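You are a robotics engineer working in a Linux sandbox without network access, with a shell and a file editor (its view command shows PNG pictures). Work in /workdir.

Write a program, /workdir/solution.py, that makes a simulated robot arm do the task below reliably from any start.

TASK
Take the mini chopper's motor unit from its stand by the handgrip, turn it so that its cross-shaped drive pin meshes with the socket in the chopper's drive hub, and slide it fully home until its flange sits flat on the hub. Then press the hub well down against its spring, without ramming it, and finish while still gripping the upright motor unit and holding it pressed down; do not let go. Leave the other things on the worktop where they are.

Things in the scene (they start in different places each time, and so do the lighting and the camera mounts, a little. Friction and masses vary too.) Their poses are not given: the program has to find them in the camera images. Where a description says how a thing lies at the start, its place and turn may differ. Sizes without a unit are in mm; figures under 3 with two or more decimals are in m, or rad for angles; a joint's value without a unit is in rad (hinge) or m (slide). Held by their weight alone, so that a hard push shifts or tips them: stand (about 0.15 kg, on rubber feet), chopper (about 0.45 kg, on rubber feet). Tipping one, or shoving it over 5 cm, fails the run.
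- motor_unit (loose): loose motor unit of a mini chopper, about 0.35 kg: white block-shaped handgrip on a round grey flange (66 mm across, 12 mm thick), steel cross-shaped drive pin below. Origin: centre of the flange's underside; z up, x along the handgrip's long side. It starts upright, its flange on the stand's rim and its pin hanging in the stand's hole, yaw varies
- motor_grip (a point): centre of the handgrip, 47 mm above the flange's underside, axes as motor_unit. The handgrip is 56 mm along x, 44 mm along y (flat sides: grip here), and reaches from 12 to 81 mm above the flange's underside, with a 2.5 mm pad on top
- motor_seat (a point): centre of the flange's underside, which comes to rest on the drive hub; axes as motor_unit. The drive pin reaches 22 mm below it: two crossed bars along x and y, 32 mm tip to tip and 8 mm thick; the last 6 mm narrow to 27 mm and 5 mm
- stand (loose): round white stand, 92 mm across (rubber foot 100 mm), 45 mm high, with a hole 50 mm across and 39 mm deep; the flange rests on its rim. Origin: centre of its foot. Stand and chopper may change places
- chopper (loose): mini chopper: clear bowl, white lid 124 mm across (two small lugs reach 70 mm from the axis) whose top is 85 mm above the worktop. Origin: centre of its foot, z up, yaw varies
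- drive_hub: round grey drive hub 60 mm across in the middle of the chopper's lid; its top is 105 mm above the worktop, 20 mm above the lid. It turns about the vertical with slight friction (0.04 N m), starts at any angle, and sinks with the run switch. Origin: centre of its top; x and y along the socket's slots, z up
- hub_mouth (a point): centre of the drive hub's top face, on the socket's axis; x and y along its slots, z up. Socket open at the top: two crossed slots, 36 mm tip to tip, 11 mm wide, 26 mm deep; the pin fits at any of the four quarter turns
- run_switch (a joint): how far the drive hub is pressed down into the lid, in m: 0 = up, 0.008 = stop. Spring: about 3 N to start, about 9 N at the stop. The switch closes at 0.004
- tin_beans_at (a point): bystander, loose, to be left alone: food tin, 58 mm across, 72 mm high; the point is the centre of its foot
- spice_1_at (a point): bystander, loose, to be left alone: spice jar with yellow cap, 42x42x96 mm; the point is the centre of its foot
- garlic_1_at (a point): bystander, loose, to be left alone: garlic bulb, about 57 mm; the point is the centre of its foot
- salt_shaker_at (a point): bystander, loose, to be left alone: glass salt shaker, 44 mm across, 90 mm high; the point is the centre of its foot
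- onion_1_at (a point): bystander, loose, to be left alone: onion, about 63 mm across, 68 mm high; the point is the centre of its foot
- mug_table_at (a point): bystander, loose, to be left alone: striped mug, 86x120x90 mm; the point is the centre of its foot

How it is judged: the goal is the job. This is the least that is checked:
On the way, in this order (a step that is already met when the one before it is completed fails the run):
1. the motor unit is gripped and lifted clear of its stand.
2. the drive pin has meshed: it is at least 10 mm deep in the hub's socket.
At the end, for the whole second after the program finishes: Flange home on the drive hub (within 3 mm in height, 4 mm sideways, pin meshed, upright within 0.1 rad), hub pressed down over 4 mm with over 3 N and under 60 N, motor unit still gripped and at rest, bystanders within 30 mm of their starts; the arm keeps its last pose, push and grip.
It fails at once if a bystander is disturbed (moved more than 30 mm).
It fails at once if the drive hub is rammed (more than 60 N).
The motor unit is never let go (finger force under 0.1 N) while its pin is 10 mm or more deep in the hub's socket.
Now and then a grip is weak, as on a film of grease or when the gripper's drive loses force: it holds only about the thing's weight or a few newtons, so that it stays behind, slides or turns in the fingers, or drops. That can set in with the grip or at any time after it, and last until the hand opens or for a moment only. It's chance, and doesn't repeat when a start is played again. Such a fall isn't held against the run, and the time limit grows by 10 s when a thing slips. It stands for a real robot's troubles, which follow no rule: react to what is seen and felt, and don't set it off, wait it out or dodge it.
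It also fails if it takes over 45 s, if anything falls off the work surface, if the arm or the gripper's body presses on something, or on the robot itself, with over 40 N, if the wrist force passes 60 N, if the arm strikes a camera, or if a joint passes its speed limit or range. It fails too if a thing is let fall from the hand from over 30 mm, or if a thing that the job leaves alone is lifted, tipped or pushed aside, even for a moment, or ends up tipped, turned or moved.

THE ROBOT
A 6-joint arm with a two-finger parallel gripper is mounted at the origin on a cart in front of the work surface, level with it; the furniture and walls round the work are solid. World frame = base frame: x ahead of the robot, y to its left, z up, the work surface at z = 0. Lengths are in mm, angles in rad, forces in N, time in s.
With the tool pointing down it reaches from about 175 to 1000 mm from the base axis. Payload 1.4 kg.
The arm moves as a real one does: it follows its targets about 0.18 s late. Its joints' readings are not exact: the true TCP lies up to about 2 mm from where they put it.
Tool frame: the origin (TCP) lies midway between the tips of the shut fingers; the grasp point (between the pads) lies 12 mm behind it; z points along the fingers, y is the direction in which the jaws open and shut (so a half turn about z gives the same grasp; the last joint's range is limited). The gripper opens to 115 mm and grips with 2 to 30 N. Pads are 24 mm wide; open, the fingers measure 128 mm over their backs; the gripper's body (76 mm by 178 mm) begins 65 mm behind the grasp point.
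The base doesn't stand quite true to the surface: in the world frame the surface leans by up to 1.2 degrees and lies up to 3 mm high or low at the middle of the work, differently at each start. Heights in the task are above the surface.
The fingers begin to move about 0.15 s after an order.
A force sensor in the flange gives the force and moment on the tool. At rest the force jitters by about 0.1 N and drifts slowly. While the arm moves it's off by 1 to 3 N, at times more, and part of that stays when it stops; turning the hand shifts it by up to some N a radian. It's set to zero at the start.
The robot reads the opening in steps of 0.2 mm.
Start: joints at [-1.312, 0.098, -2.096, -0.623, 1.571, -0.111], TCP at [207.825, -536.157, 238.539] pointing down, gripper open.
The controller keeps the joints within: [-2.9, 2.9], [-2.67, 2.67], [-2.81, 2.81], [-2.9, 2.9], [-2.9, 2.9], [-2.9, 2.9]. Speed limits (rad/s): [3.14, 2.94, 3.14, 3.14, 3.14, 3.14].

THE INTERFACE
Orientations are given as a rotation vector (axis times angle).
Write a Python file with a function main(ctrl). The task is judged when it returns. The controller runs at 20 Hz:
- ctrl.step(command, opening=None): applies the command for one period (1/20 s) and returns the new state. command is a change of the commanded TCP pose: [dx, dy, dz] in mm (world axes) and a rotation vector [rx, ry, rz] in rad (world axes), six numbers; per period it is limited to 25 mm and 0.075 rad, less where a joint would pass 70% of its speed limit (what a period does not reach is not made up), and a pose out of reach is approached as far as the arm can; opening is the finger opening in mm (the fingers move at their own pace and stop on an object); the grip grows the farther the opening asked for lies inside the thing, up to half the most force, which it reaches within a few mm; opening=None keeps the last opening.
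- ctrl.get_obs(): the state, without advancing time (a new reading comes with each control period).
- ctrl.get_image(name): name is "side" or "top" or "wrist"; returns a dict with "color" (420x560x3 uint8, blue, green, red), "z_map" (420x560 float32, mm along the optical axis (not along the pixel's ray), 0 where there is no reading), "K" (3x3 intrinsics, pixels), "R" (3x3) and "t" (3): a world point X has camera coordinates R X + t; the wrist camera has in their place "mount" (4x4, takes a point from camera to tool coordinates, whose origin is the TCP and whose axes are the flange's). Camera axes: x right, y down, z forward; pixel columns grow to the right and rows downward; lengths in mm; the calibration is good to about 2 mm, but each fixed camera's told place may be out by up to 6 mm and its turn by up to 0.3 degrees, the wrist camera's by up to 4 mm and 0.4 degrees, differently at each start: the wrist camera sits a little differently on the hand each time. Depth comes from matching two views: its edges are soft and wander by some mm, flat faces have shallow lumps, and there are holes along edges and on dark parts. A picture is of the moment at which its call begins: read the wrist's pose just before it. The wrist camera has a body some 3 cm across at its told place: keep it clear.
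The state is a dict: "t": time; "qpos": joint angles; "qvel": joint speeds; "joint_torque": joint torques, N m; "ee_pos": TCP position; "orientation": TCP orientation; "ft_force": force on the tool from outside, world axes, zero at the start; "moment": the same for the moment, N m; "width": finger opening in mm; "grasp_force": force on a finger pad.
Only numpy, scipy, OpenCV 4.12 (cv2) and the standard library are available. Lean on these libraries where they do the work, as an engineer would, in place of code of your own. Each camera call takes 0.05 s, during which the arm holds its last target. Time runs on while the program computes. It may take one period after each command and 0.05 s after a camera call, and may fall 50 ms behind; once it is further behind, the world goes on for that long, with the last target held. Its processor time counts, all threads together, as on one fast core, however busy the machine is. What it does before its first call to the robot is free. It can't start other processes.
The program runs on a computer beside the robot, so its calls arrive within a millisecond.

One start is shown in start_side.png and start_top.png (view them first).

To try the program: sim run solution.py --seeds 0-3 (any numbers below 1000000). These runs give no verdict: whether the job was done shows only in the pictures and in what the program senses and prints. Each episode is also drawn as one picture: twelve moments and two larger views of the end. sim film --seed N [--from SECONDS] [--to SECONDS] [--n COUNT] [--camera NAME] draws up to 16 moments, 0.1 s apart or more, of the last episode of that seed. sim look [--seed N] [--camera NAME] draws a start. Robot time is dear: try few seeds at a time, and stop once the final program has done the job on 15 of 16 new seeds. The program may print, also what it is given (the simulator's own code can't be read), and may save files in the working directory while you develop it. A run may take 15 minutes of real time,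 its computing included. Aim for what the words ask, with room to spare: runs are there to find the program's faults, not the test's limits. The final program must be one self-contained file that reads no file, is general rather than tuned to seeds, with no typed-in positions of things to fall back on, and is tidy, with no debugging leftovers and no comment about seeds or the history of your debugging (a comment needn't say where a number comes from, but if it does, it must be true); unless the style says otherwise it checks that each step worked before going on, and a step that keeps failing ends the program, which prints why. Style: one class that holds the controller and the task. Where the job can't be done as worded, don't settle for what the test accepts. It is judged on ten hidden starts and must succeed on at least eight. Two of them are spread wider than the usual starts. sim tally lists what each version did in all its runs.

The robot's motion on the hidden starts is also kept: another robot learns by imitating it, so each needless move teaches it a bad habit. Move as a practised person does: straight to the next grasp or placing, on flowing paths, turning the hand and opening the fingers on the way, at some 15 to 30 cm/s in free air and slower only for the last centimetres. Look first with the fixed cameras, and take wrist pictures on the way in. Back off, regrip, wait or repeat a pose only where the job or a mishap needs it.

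View /workdir/start_side.png

View /workdir/start_top.png

```bash
cd /workdir; ls -la; sim --help; sim run --help; sim look --help; sim film --help; python3 -c "import numpy,scipy,cv2,sys;print(sys.version,numpy.__version__,scipy.__version__)"; nproc
```

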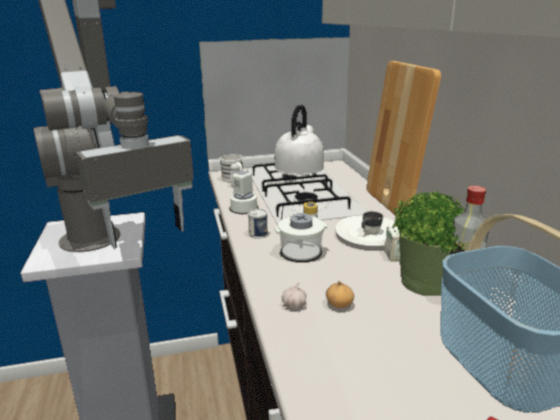

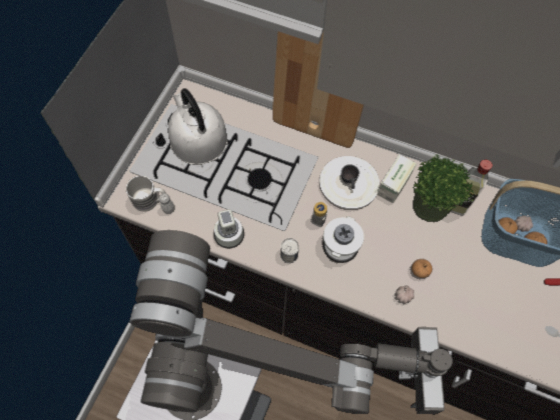

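```text
total 720
drwxr-xr-x  3 agent agent   4096 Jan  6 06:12 .
drwxr-xr-x 23 root  root    4096 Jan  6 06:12 ..
drwxr-xr-x  2 agent agent   4096 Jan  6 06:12 pics
-rw-r--r--  1 agent agent 356539 Jan  1  1970 start_side.png
-rw-r--r--  1 agent agent 363295 Jan  1  1970 start_top.png
usage: sim [-h] {run,look,film,tally} ...

positional arguments:
  {run,look,film,tally}

options:
  -h, --help            show this help message and exit
usage: sim run [-h] [--seeds SEEDS] [--film] program

positional arguments:
  program

options:
  -h, --help     show this help message and exit
  --seeds SEEDS
  --film
usage: sim look [-h] [--seed SEED] [--camera CAMERA]

options:
  -h, --help       show this help message and exit
  --seed SEED
  --camera CAMERA
usage: sim film [-h] [--seed SEED] [--from START] [--to STOP] [--n N]
                [--camera CAMERA]

options:
  -h, --help       show this help message and exit
  --seed SEED
  --from START
  --to STOP
  --n N
  --camera CAMERA
3.13.15 (main, Aug  5 2026, 12:25:43) [GCC 15.3.0] 2.3.5 1.16.1
4
```

```bash
cd /workdir; mkdir -p d; cat > cap.py <<'E'
import numpy as np, pickle, os, time
def main(ctrl):
    o=ctrl.get_obs()
    d={n:ctrl.get_image(n) for n in ("side","top","wrist")}
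    d['obs']=o
    n=len([f for f in os.listdir('d') if f.startswith('s')])
    pickle.dump(d,open('d/s%d_%d.pkl'%(n,os.getpid()),'wb'))
    print(n,o)
    for k in ("side","top","wrist"):
        print(k,{a:b for a,b in d[k].items() if a not in('color','z_map')})
E
time sim run cap.py --seeds 0; ls d pics; sim look --seed 1; sim tally
```

```text
seed 0: ran (1.45 s)
  peaks (forces smoothed over 0.04 s; joint_speed as a share of its limit): {'wrist_N': 0.02, 'joint_speed': 0.0}
  printed:
    0 {'t': 0.0, 'qpos': array([-1.31240261,  0.09857314, -2.09715491, -0.62243362,  1.57080268,
           -0.11141584]), 'qvel': array([ 0.00165343, -0.00097915, -0.00349773, -0.00128644, -0.00248608,
            0.00045127]), 'joint_torque': array([-1.08350334e-01, -1.74082250e+01,  1.42124589e+01, -2.28989657e+00,
           -6.00209921e-03,  1.54459556e-03]), 'ee_pos': array([ 207.61671137, -535.37332885,  237.30755814]), 'orientation': array([-2.5906412 ,  1.77423006,  0.00296287]), 'ft_force': array([0., 0., 0.]), 'moment': array([-7.15873912e-05, -1.00725746e-03,  6.09300515e-04]), 'grasp_force': 0.0, 'width': 115.17300000000002}
    side {'K': array([[463.16926885,   0.        , 276.56376938],
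           [  0.        , 463.16926885, 202.6102782 ],
           [  0.        ,   0.        ,   1.        ]]), 'R': array([[ 0.97263114, -0.23101318, -0.02493136],
           [-0.10680687, -0.3492192 , -0.93093407],
           [ 0.20635153,  0.90811831, -0.36433526]]), 't': array([-540.25916891,  127.97474791, 1356.2165906 ])}
    top {'K': array([[559.74000764,   0.        , 276.8973867 ],
           [  0.        , 559.74000764, 217.65713493],
           [  0.        ,   0.        ,   1.        ]]), 'R': array([[ 0.37066107, -0.92873107, -0.00830478],
           [-0.83275448, -0.32837042, -0.44574975],
           [ 0.4112546 ,  0.17213792, -0.8951191 ]]), 't': array([-234.01107522,  502.42980293, 1553.68507789])}
    wrist {'K': array([[434.16548882,   0.        , 278.61449738],
           [  0.        , 434.16548882, 216.1187979 ],
           [  0.        ,   0.        ,   1.        ]]), 'mount': array([[-9.41238671e-04, -9.63847643e-01, -2.66452312e-01,
             7.30018442e+01],
           [ 9.99999342e-01, -7.32582822e-04, -8.82483714e-04,
             1.69457031e+01],
           [ 6.55381462e-04, -2.66452967e-01,  9.63847699e-01,
            -1.49515872e+02],
           [ 0.00000000e+00,  0.00000000e+00,  0.00000000e+00,
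             1.00000000e+00]])}
1 run
d:
s0_873.pkl

pics:
picture: /workdir/pics/look_1.png
version 1, cap.py: 1 runs, on seeds 0; peak wrist force 0 N, highest fall 0 mm, largest shift of a thing to be left alone 0 mm
The program as it stands hasn't run.

real	0m27.534s
user	0m0.054s
sys	0m0.029s
```

View /workdir/pics/look_1.png

```bash
cd /workdir; cat > cap.py <<'E'
import numpy as np, pickle, os, time
def main(ctrl):
    o=ctrl.get_obs()
    d={n:ctrl.get_image(n) for n in ("side","top","wrist")}
    d['obs']=o
    d['more']=[{n:ctrl.get_image(n) for n in ("side","top")}]
    f='d/s_%d.pkl'%(abs(d['top']['t'][0])*1000)
    pickle.dump(d,open(f,'wb'))
    print(f,o['ee_pos'],o['qpos'])
E
rm d/*; time sim run cap.py --seeds 0-11 | grep -v peaks
```

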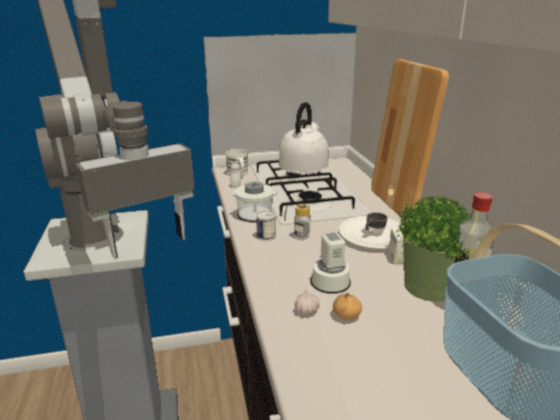

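```text
seed 0: ran (1.55 s)
  printed:
    d/s_234011.pkl [ 207.61671137 -535.37332885  237.30755814] [-1.31240261  0.09857314 -2.09715491 -0.62243362  1.57080268 -0.11141584]
seed 1: ran (1.55 s)
  printed:
    d/s_225117.pkl [ 207.78510733 -536.02500699  238.0527936 ] [-1.31240728  0.09859016 -2.09572246 -0.62242345  1.57079776 -0.11139628]
seed 2: ran (1.55 s)
  printed:
    d/s_225295.pkl [ 207.79961271 -536.02380558  238.0620924 ] [-1.31238234  0.09858039 -2.09571771 -0.62243062  1.57079813 -0.11139003]
seed 3: ran (1.55 s)
  printed:
    d/s_240620.pkl [ 207.80848586 -536.0423584   238.43175392] [-1.31238439  0.09792291 -2.09572868 -0.62242951  1.57082177 -0.11139977]
seed 4: ran (1.55 s)
  printed:
    d/s_231482.pkl [ 207.78712978 -536.02304266  238.05029253] [-1.31240419  0.0985938  -2.09571983 -0.62241268  1.57080101 -0.11140084]
seed 5: ran (1.55 s)
  printed:
    d/s_227946.pkl [ 207.62373265 -535.36658122  237.30601175] [-1.31238982  0.09856613 -2.09716936 -0.62244599  1.57080843 -0.11140979]
seed 6: ran (1.55 s)
  printed:
    d/s_263163.pkl [ 207.78025511 -536.02686223  238.06000199] [-1.3124129   0.09857723 -2.09572204 -0.62242106  1.57078852 -0.11139136]
seed 7: ran (1.55 s)
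  printed:
    d/s_231098.pkl [ 207.62191044 -535.36801488  237.3003254 ] [-1.3123942   0.09857782 -2.09716862 -0.62244956  1.57081018 -0.11140743]
seed 8: ran (1.55 s)
  printed:
    d/s_220021.pkl [ 207.615214   -535.36230086  237.28959621] [-1.31240224  0.09858639 -2.0971685  -0.6224144   1.57080817 -0.11138935]
seed 9: ran (1.55 s)
  printed:
    d/s_240355.pkl [ 207.61711401 -535.37718081  237.30716838] [-1.31239824  0.09858399 -2.09714057 -0.62242311  1.57078812 -0.1113951 ]
seed 10: ran (1.55 s)
  printed:
    d/s_226526.pkl [ 207.61443397 -535.36421987  237.29056235] [-1.3124027   0.09858813 -2.09716452 -0.62241353  1.57080353 -0.11140636]
seed 11: ran (1.55 s)
  printed:
    d/s_240827.pkl [ 207.62633251 -535.3715351   237.295676  ] [-1.31238818  0.09859642 -2.09715899 -0.62245479  1.57080988 -0.11138982]
12 run

real	1m7.580s
user	0m0.041s
sys	0m0.008s
```

```bash
cd /workdir; cat > v.py <<'E'
import numpy as np, pickle, glob, cv2, os
def cloud(im):
    z=im['z_map'];K=im['K'];v,u=np.indices(z.shape)
    P=np.stack([(u-K[0,2])/K[0,0]*z,(v-K[1,2])/K[1,1]*z,z],-1)
    return (P-im['t'])@im['R'], z>0
fs=sorted(glob.glob('d/s_*'),key=os.path.getmtime)
if __name__=='__main__':
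    T=[];
    for f in fs:
        d=pickle.load(open(f,'rb'))
        T.append(cv2.resize(d['top']['color'][130:330,110:450],None,fx=1.6,fy=1.6))
    cv2.imwrite('pics/a.png',np.vstack([np.hstack(T[i:i+3]) for i in range(0,12,3)]))
    T=[]
    for f in fs[:2]:
        d=pickle.load(open(f,'rb'))
        r=[]
        for n,sl in(('top',np.s_[150:330,130:430]),('side',np.s_[140:320,150:450])):
            P,m=cloud(d[n]); h=cv2.applyColorMap(np.clip((P[...,2]+20)*1.6,0,255).astype('u1'),cv2.COLORMAP_TURBO);h[~m]=0
            r.append(cv2.resize(h[sl],None,fx=3,fy=3,interpolation=0))
        T.append(np.hstack(r))
    cv2.imwrite('pics/b.png',np.vstack(T))
E
python3 v.py
```

View /workdir/pics/a.png

View /workdir/pics/b.png

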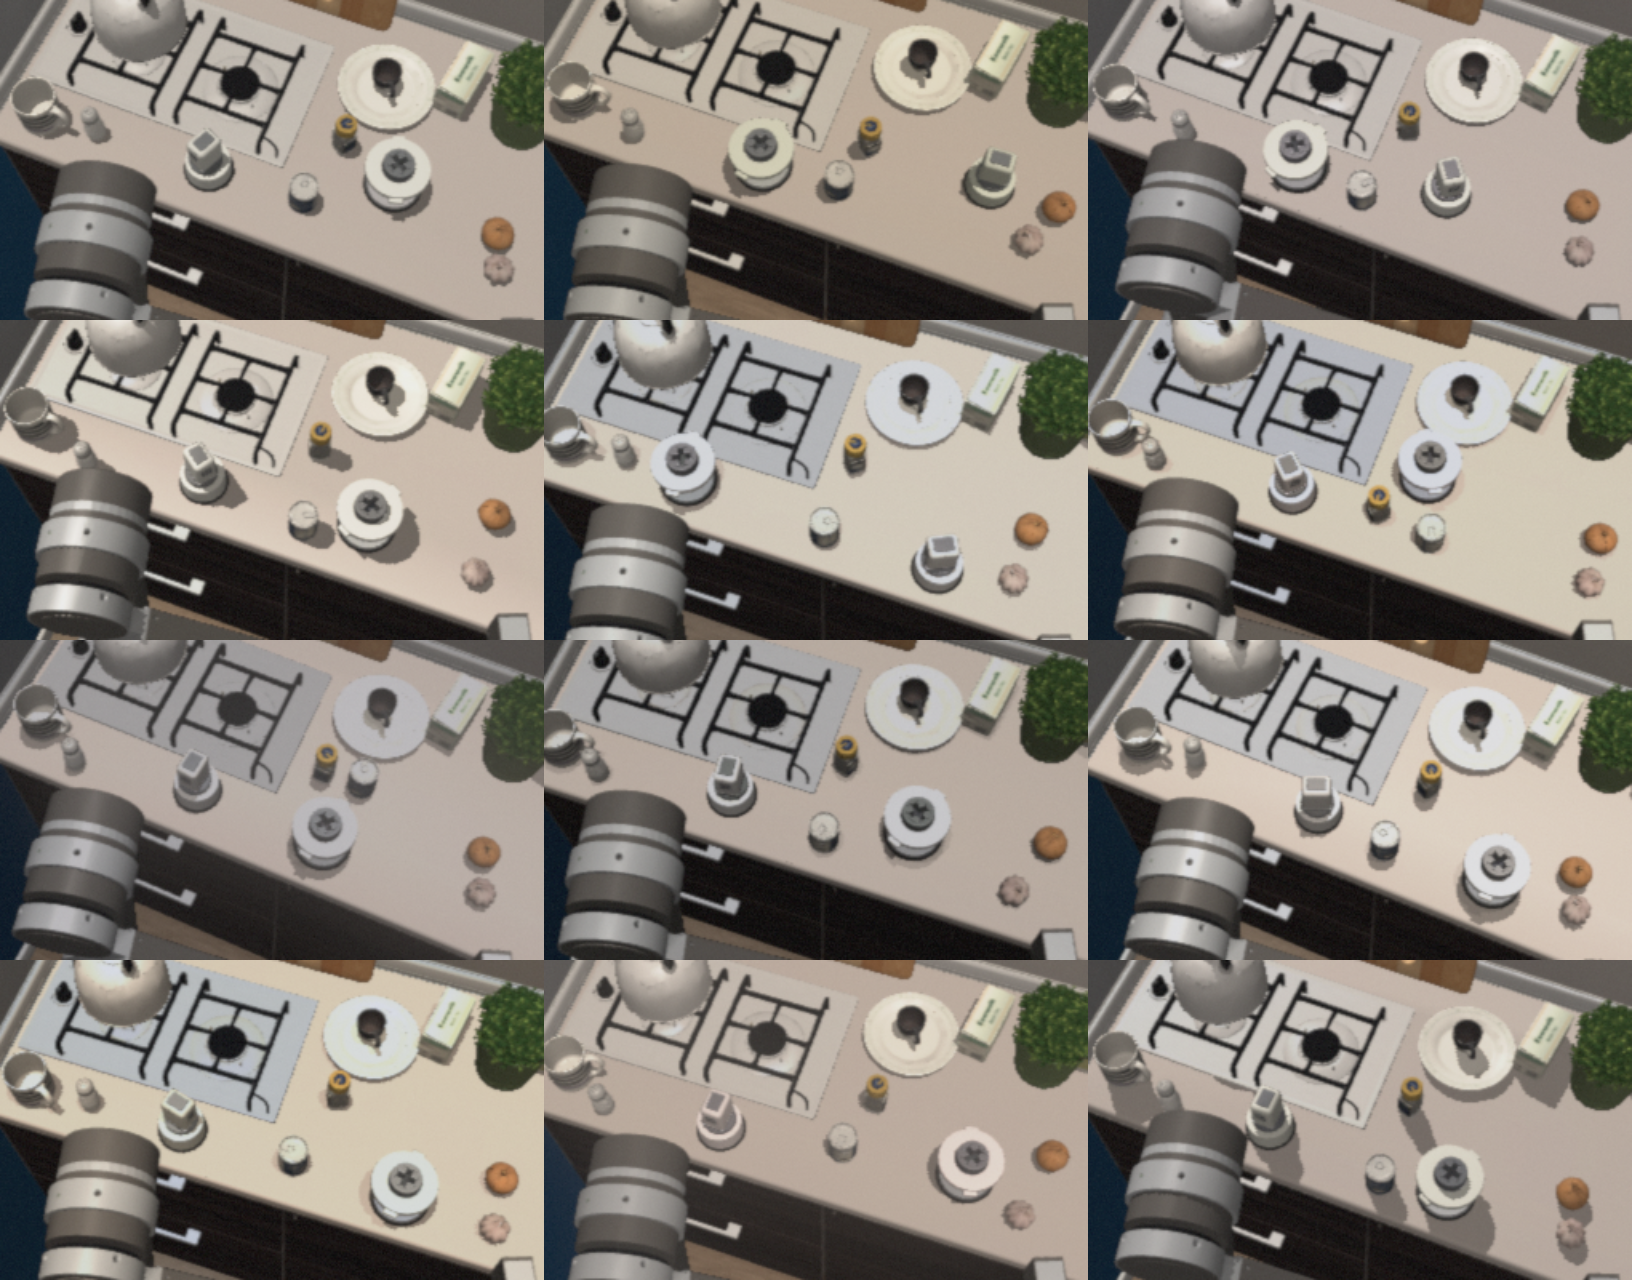

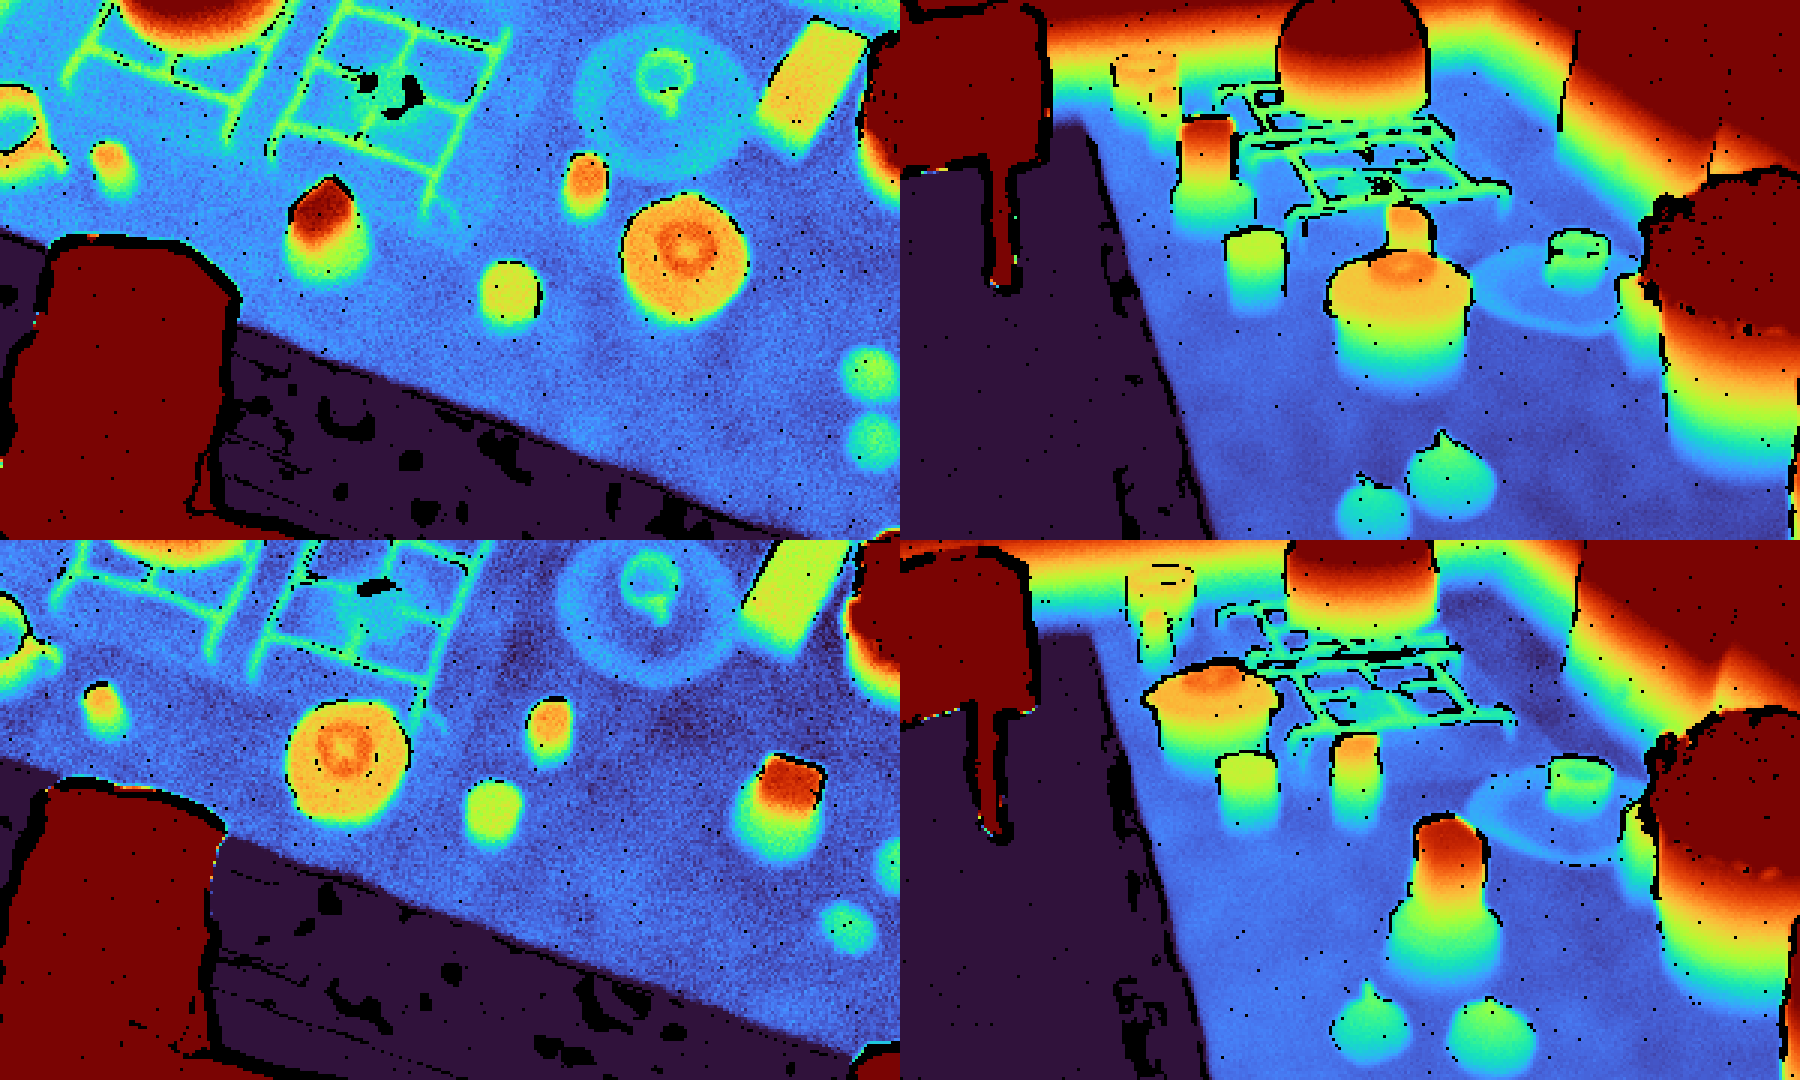

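```bash
cd /workdir; cat > coarse.py <<'E'
import numpy as np, cv2
CELL=4.0; X0,Y0,NX,NY=150.,-700.,200,350
def cloud(im):
    z=im['z_map'];K=im['K'];v,u=np.nonzero(z>0);z=z[v,u]
    P=np.stack([(u-K[0,2])/K[0,0]*z,(v-K[1,2])/K[1,1]*z,z],-1)
    P=(P-im['t'])@im['R']
    return P[(P[:,0]>X0)&(P[:,0]<X0+NX*CELL-1)&(P[:,1]>Y0)&(P[:,1]<Y0+NY*CELL-1)&(P[:,2]>-40)]
def plane(P):
    P=P[P[:,2]<35][::5];A=np.c_[P[:,:2],np.ones(len(P))];c=np.array([0,0,np.median(P[:,2])])
    for tol in (20,12,8,5,4,4):
        m=abs(A@c-P[:,2])<tol;c=np.linalg.lstsq(A[m],P[m,2],rcond=None)[0]
    return c
def ring(a,b):
    r=np.hypot(*np.mgrid[-25:26,-25:26])*CELL;k=((r>=a)&(r<b)).astype('f4');return k/k.sum()
def find(ims):
    H=np.full((NX,NY),-99,'f4');Ps=[];cs=[]
    for im in ims:
        P=cloud(im);c=plane(P);P[:,2]-=P[:,:2]@c[:2]+c[2];Ps.append(P);cs.append(c)
        P=P[P[:,2]<260]
        np.maximum.at(H,(((P[:,0]-X0)/CELL).astype(int),((P[:,1]-Y0)/CELL).astype(int)),P[:,2].astype('f4'))
    H=np.where(H<-50,cv2.dilate(H,np.ones((3,3))),H)
    f=lambda lo,hi,a,b:cv2.filter2D(((H>lo)&(H<hi)).astype('f4'),-1,ring(a,b))
    su=f(116,138,0,22)-2*f(100,999,48,70)
    sc=f(77,94,36,58)+.5*f(94,114,12,28)-f(75,999,76,92)
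    out=[]
    for s in(su,sc):
        i=np.unravel_index(s.argmax(),s.shape);b=s[i];s2=s.copy();s2[max(i[0]-15,0):i[0]+15,max(i[1]-15,0):i[1]+15]=-9
        out.append((np.array([X0,Y0])+(np.array(i)+.5)*CELL,b,s2.max()))
    P=Ps[0];c=out[0][0];Q=P[(np.hypot(*(P[:,:2]-c).T)<50)&(P[:,2]>117)&(P[:,2]<142)]
    (cx,cy),(w,h),a=cv2.minAreaRect(Q[:,:2].astype('f4'))
    yaw=np.radians(a+(0 if w>h else 90))
    P2=P[(np.hypot(*(P[:,:2]-out[1][0]).T)<75)&(P[:,2]>77)&(P[:,2]<115)]
    return out,(cx,cy,w,h,yaw),P2[:,:2].mean(0),cs,H
if __name__=='__main__':
    import pickle,time;from v import fs
    np.set_printoptions(precision=3,suppress=True,linewidth=200)
    T=[]
    for f in fs:
        d=pickle.load(open(f,'rb'));t=time.process_time()
        o,r,c,cs,H=find([d['top'],d['side']])
        print(o[0][0],np.array(o[0][1:]),o[1][0],np.array(o[1][1:]),np.array(r),c,cs[0][:2]*57,cs[1][:2]*57,round(time.process_time()-t,3))
        h=cv2.applyColorMap(np.clip((H[::-1,::-1]+20)*1.,0,255).astype('u1'),cv2.COLORMAP_TURBO);T.append(cv2.resize(h,None,fx=2.5,fy=2.5,interpolation=0))
    cv2.imwrite('pics/a.png',np.vstack([np.hstack(T[:2]),np.hstack(T[4:6])]))
    print(-d['top']['R'].T@d['top']['t'],-d['side']['R'].T@d['side']['t'])
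E
python3 coarse.py
```

View /workdir/pics/a.png

```text
[500.  78.] [0.945 0.173] [ 604. -274.] [1.399 0.3  ] [501.023  74.931  37.59   52.157   2.673] [ 600.532 -271.148] [0.132 0.845] [-0.198  0.871] 1.181
[ 608. -382.] [0.968 0.26 ] [492.  42.] [1.272 0.241] [ 598.796 -376.696   39.715   49.71     1.611] [482.492  42.23 ] [-0.659  0.344] [-1.08   0.006] 1.15
[ 540. -230.] [0.996 0.224] [492.  66.] [1.385 0.259] [ 538.89  -226.733   61.099   39.393    0.738] [485.857  65.098] [1.336 0.384] [1.34  0.191] 0.807
[492.  82.] [0.889 0.093] [ 520. -254.] [1.426 0.256] [493.082  82.717  54.851  32.985   0.9  ] [ 514.832 -251.517] [0.559 1.109] [0.376 1.133] 0.91
[ 468. -330.] [0.985 0.24 ] [488. 182.] [1.366 0.294] [ 464.579 -328.4     40.833   45.461    1.992] [482.871 180.275] [-0.578 -0.017] [-0.773  0.06 ] 1.309
[488.  62.] [0.927 0.186] [ 612. -174.] [1.411 0.219] [487.832  65.81   50.428  33.592   0.607] [ 607.628 -174.214] [0.347 1.225] [0.2   1.203] 0.933
[500.  86.] [0.856 0.135] [ 496. -186.] [1.433 0.266] [492.199  83.535  36.731  45.321   3.032] [ 487.572 -185.432] [-0.341  0.274] [-0.476  0.331] 0.925
[500.  90.] [0.902 0.127] [ 540. -262.] [1.402 0.194] [503.776  89.963  52.098  40.779   0.244] [ 537.187 -264.356] [1.165 1.197] [0.541 0.999] 1.464
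[504.  42.] [0.964 0.093] [ 504. -330.] [1.378 0.206] [504.485  40.813  44.933  48.384   1.992] [ 502.785 -326.758] [-0.433 -0.192] [-0.994 -0.067] 1.296
[484. 110.] [0.939 0.163] [ 480. -342.] [1.44  0.316] [479.564 104.533  48.609  35.348   1.396] [ 472.929 -338.443] [-0.196  0.213] [-0.492 -0.161] 0.943
[480. 110.] [0.938 0.164] [ 536. -374.] [1.443 0.229] [475.308 109.032  53.065  36.807   0.026] [ 531.758 -374.023] [-0.607  0.833] [-0.792  0.769] 0.737
[484. 114.] [0.928 0.155] [ 484. -250.] [1.377 0.26 ] [479.11  112.722  50.946  33.621   0.164] [ 475.188 -252.093] [ 0.513 -0.19 ] [ 0.514 -0.161] 0.711
[-169.55  -305.094 1599.789] [  259.544 -1303.61    619.498]
```

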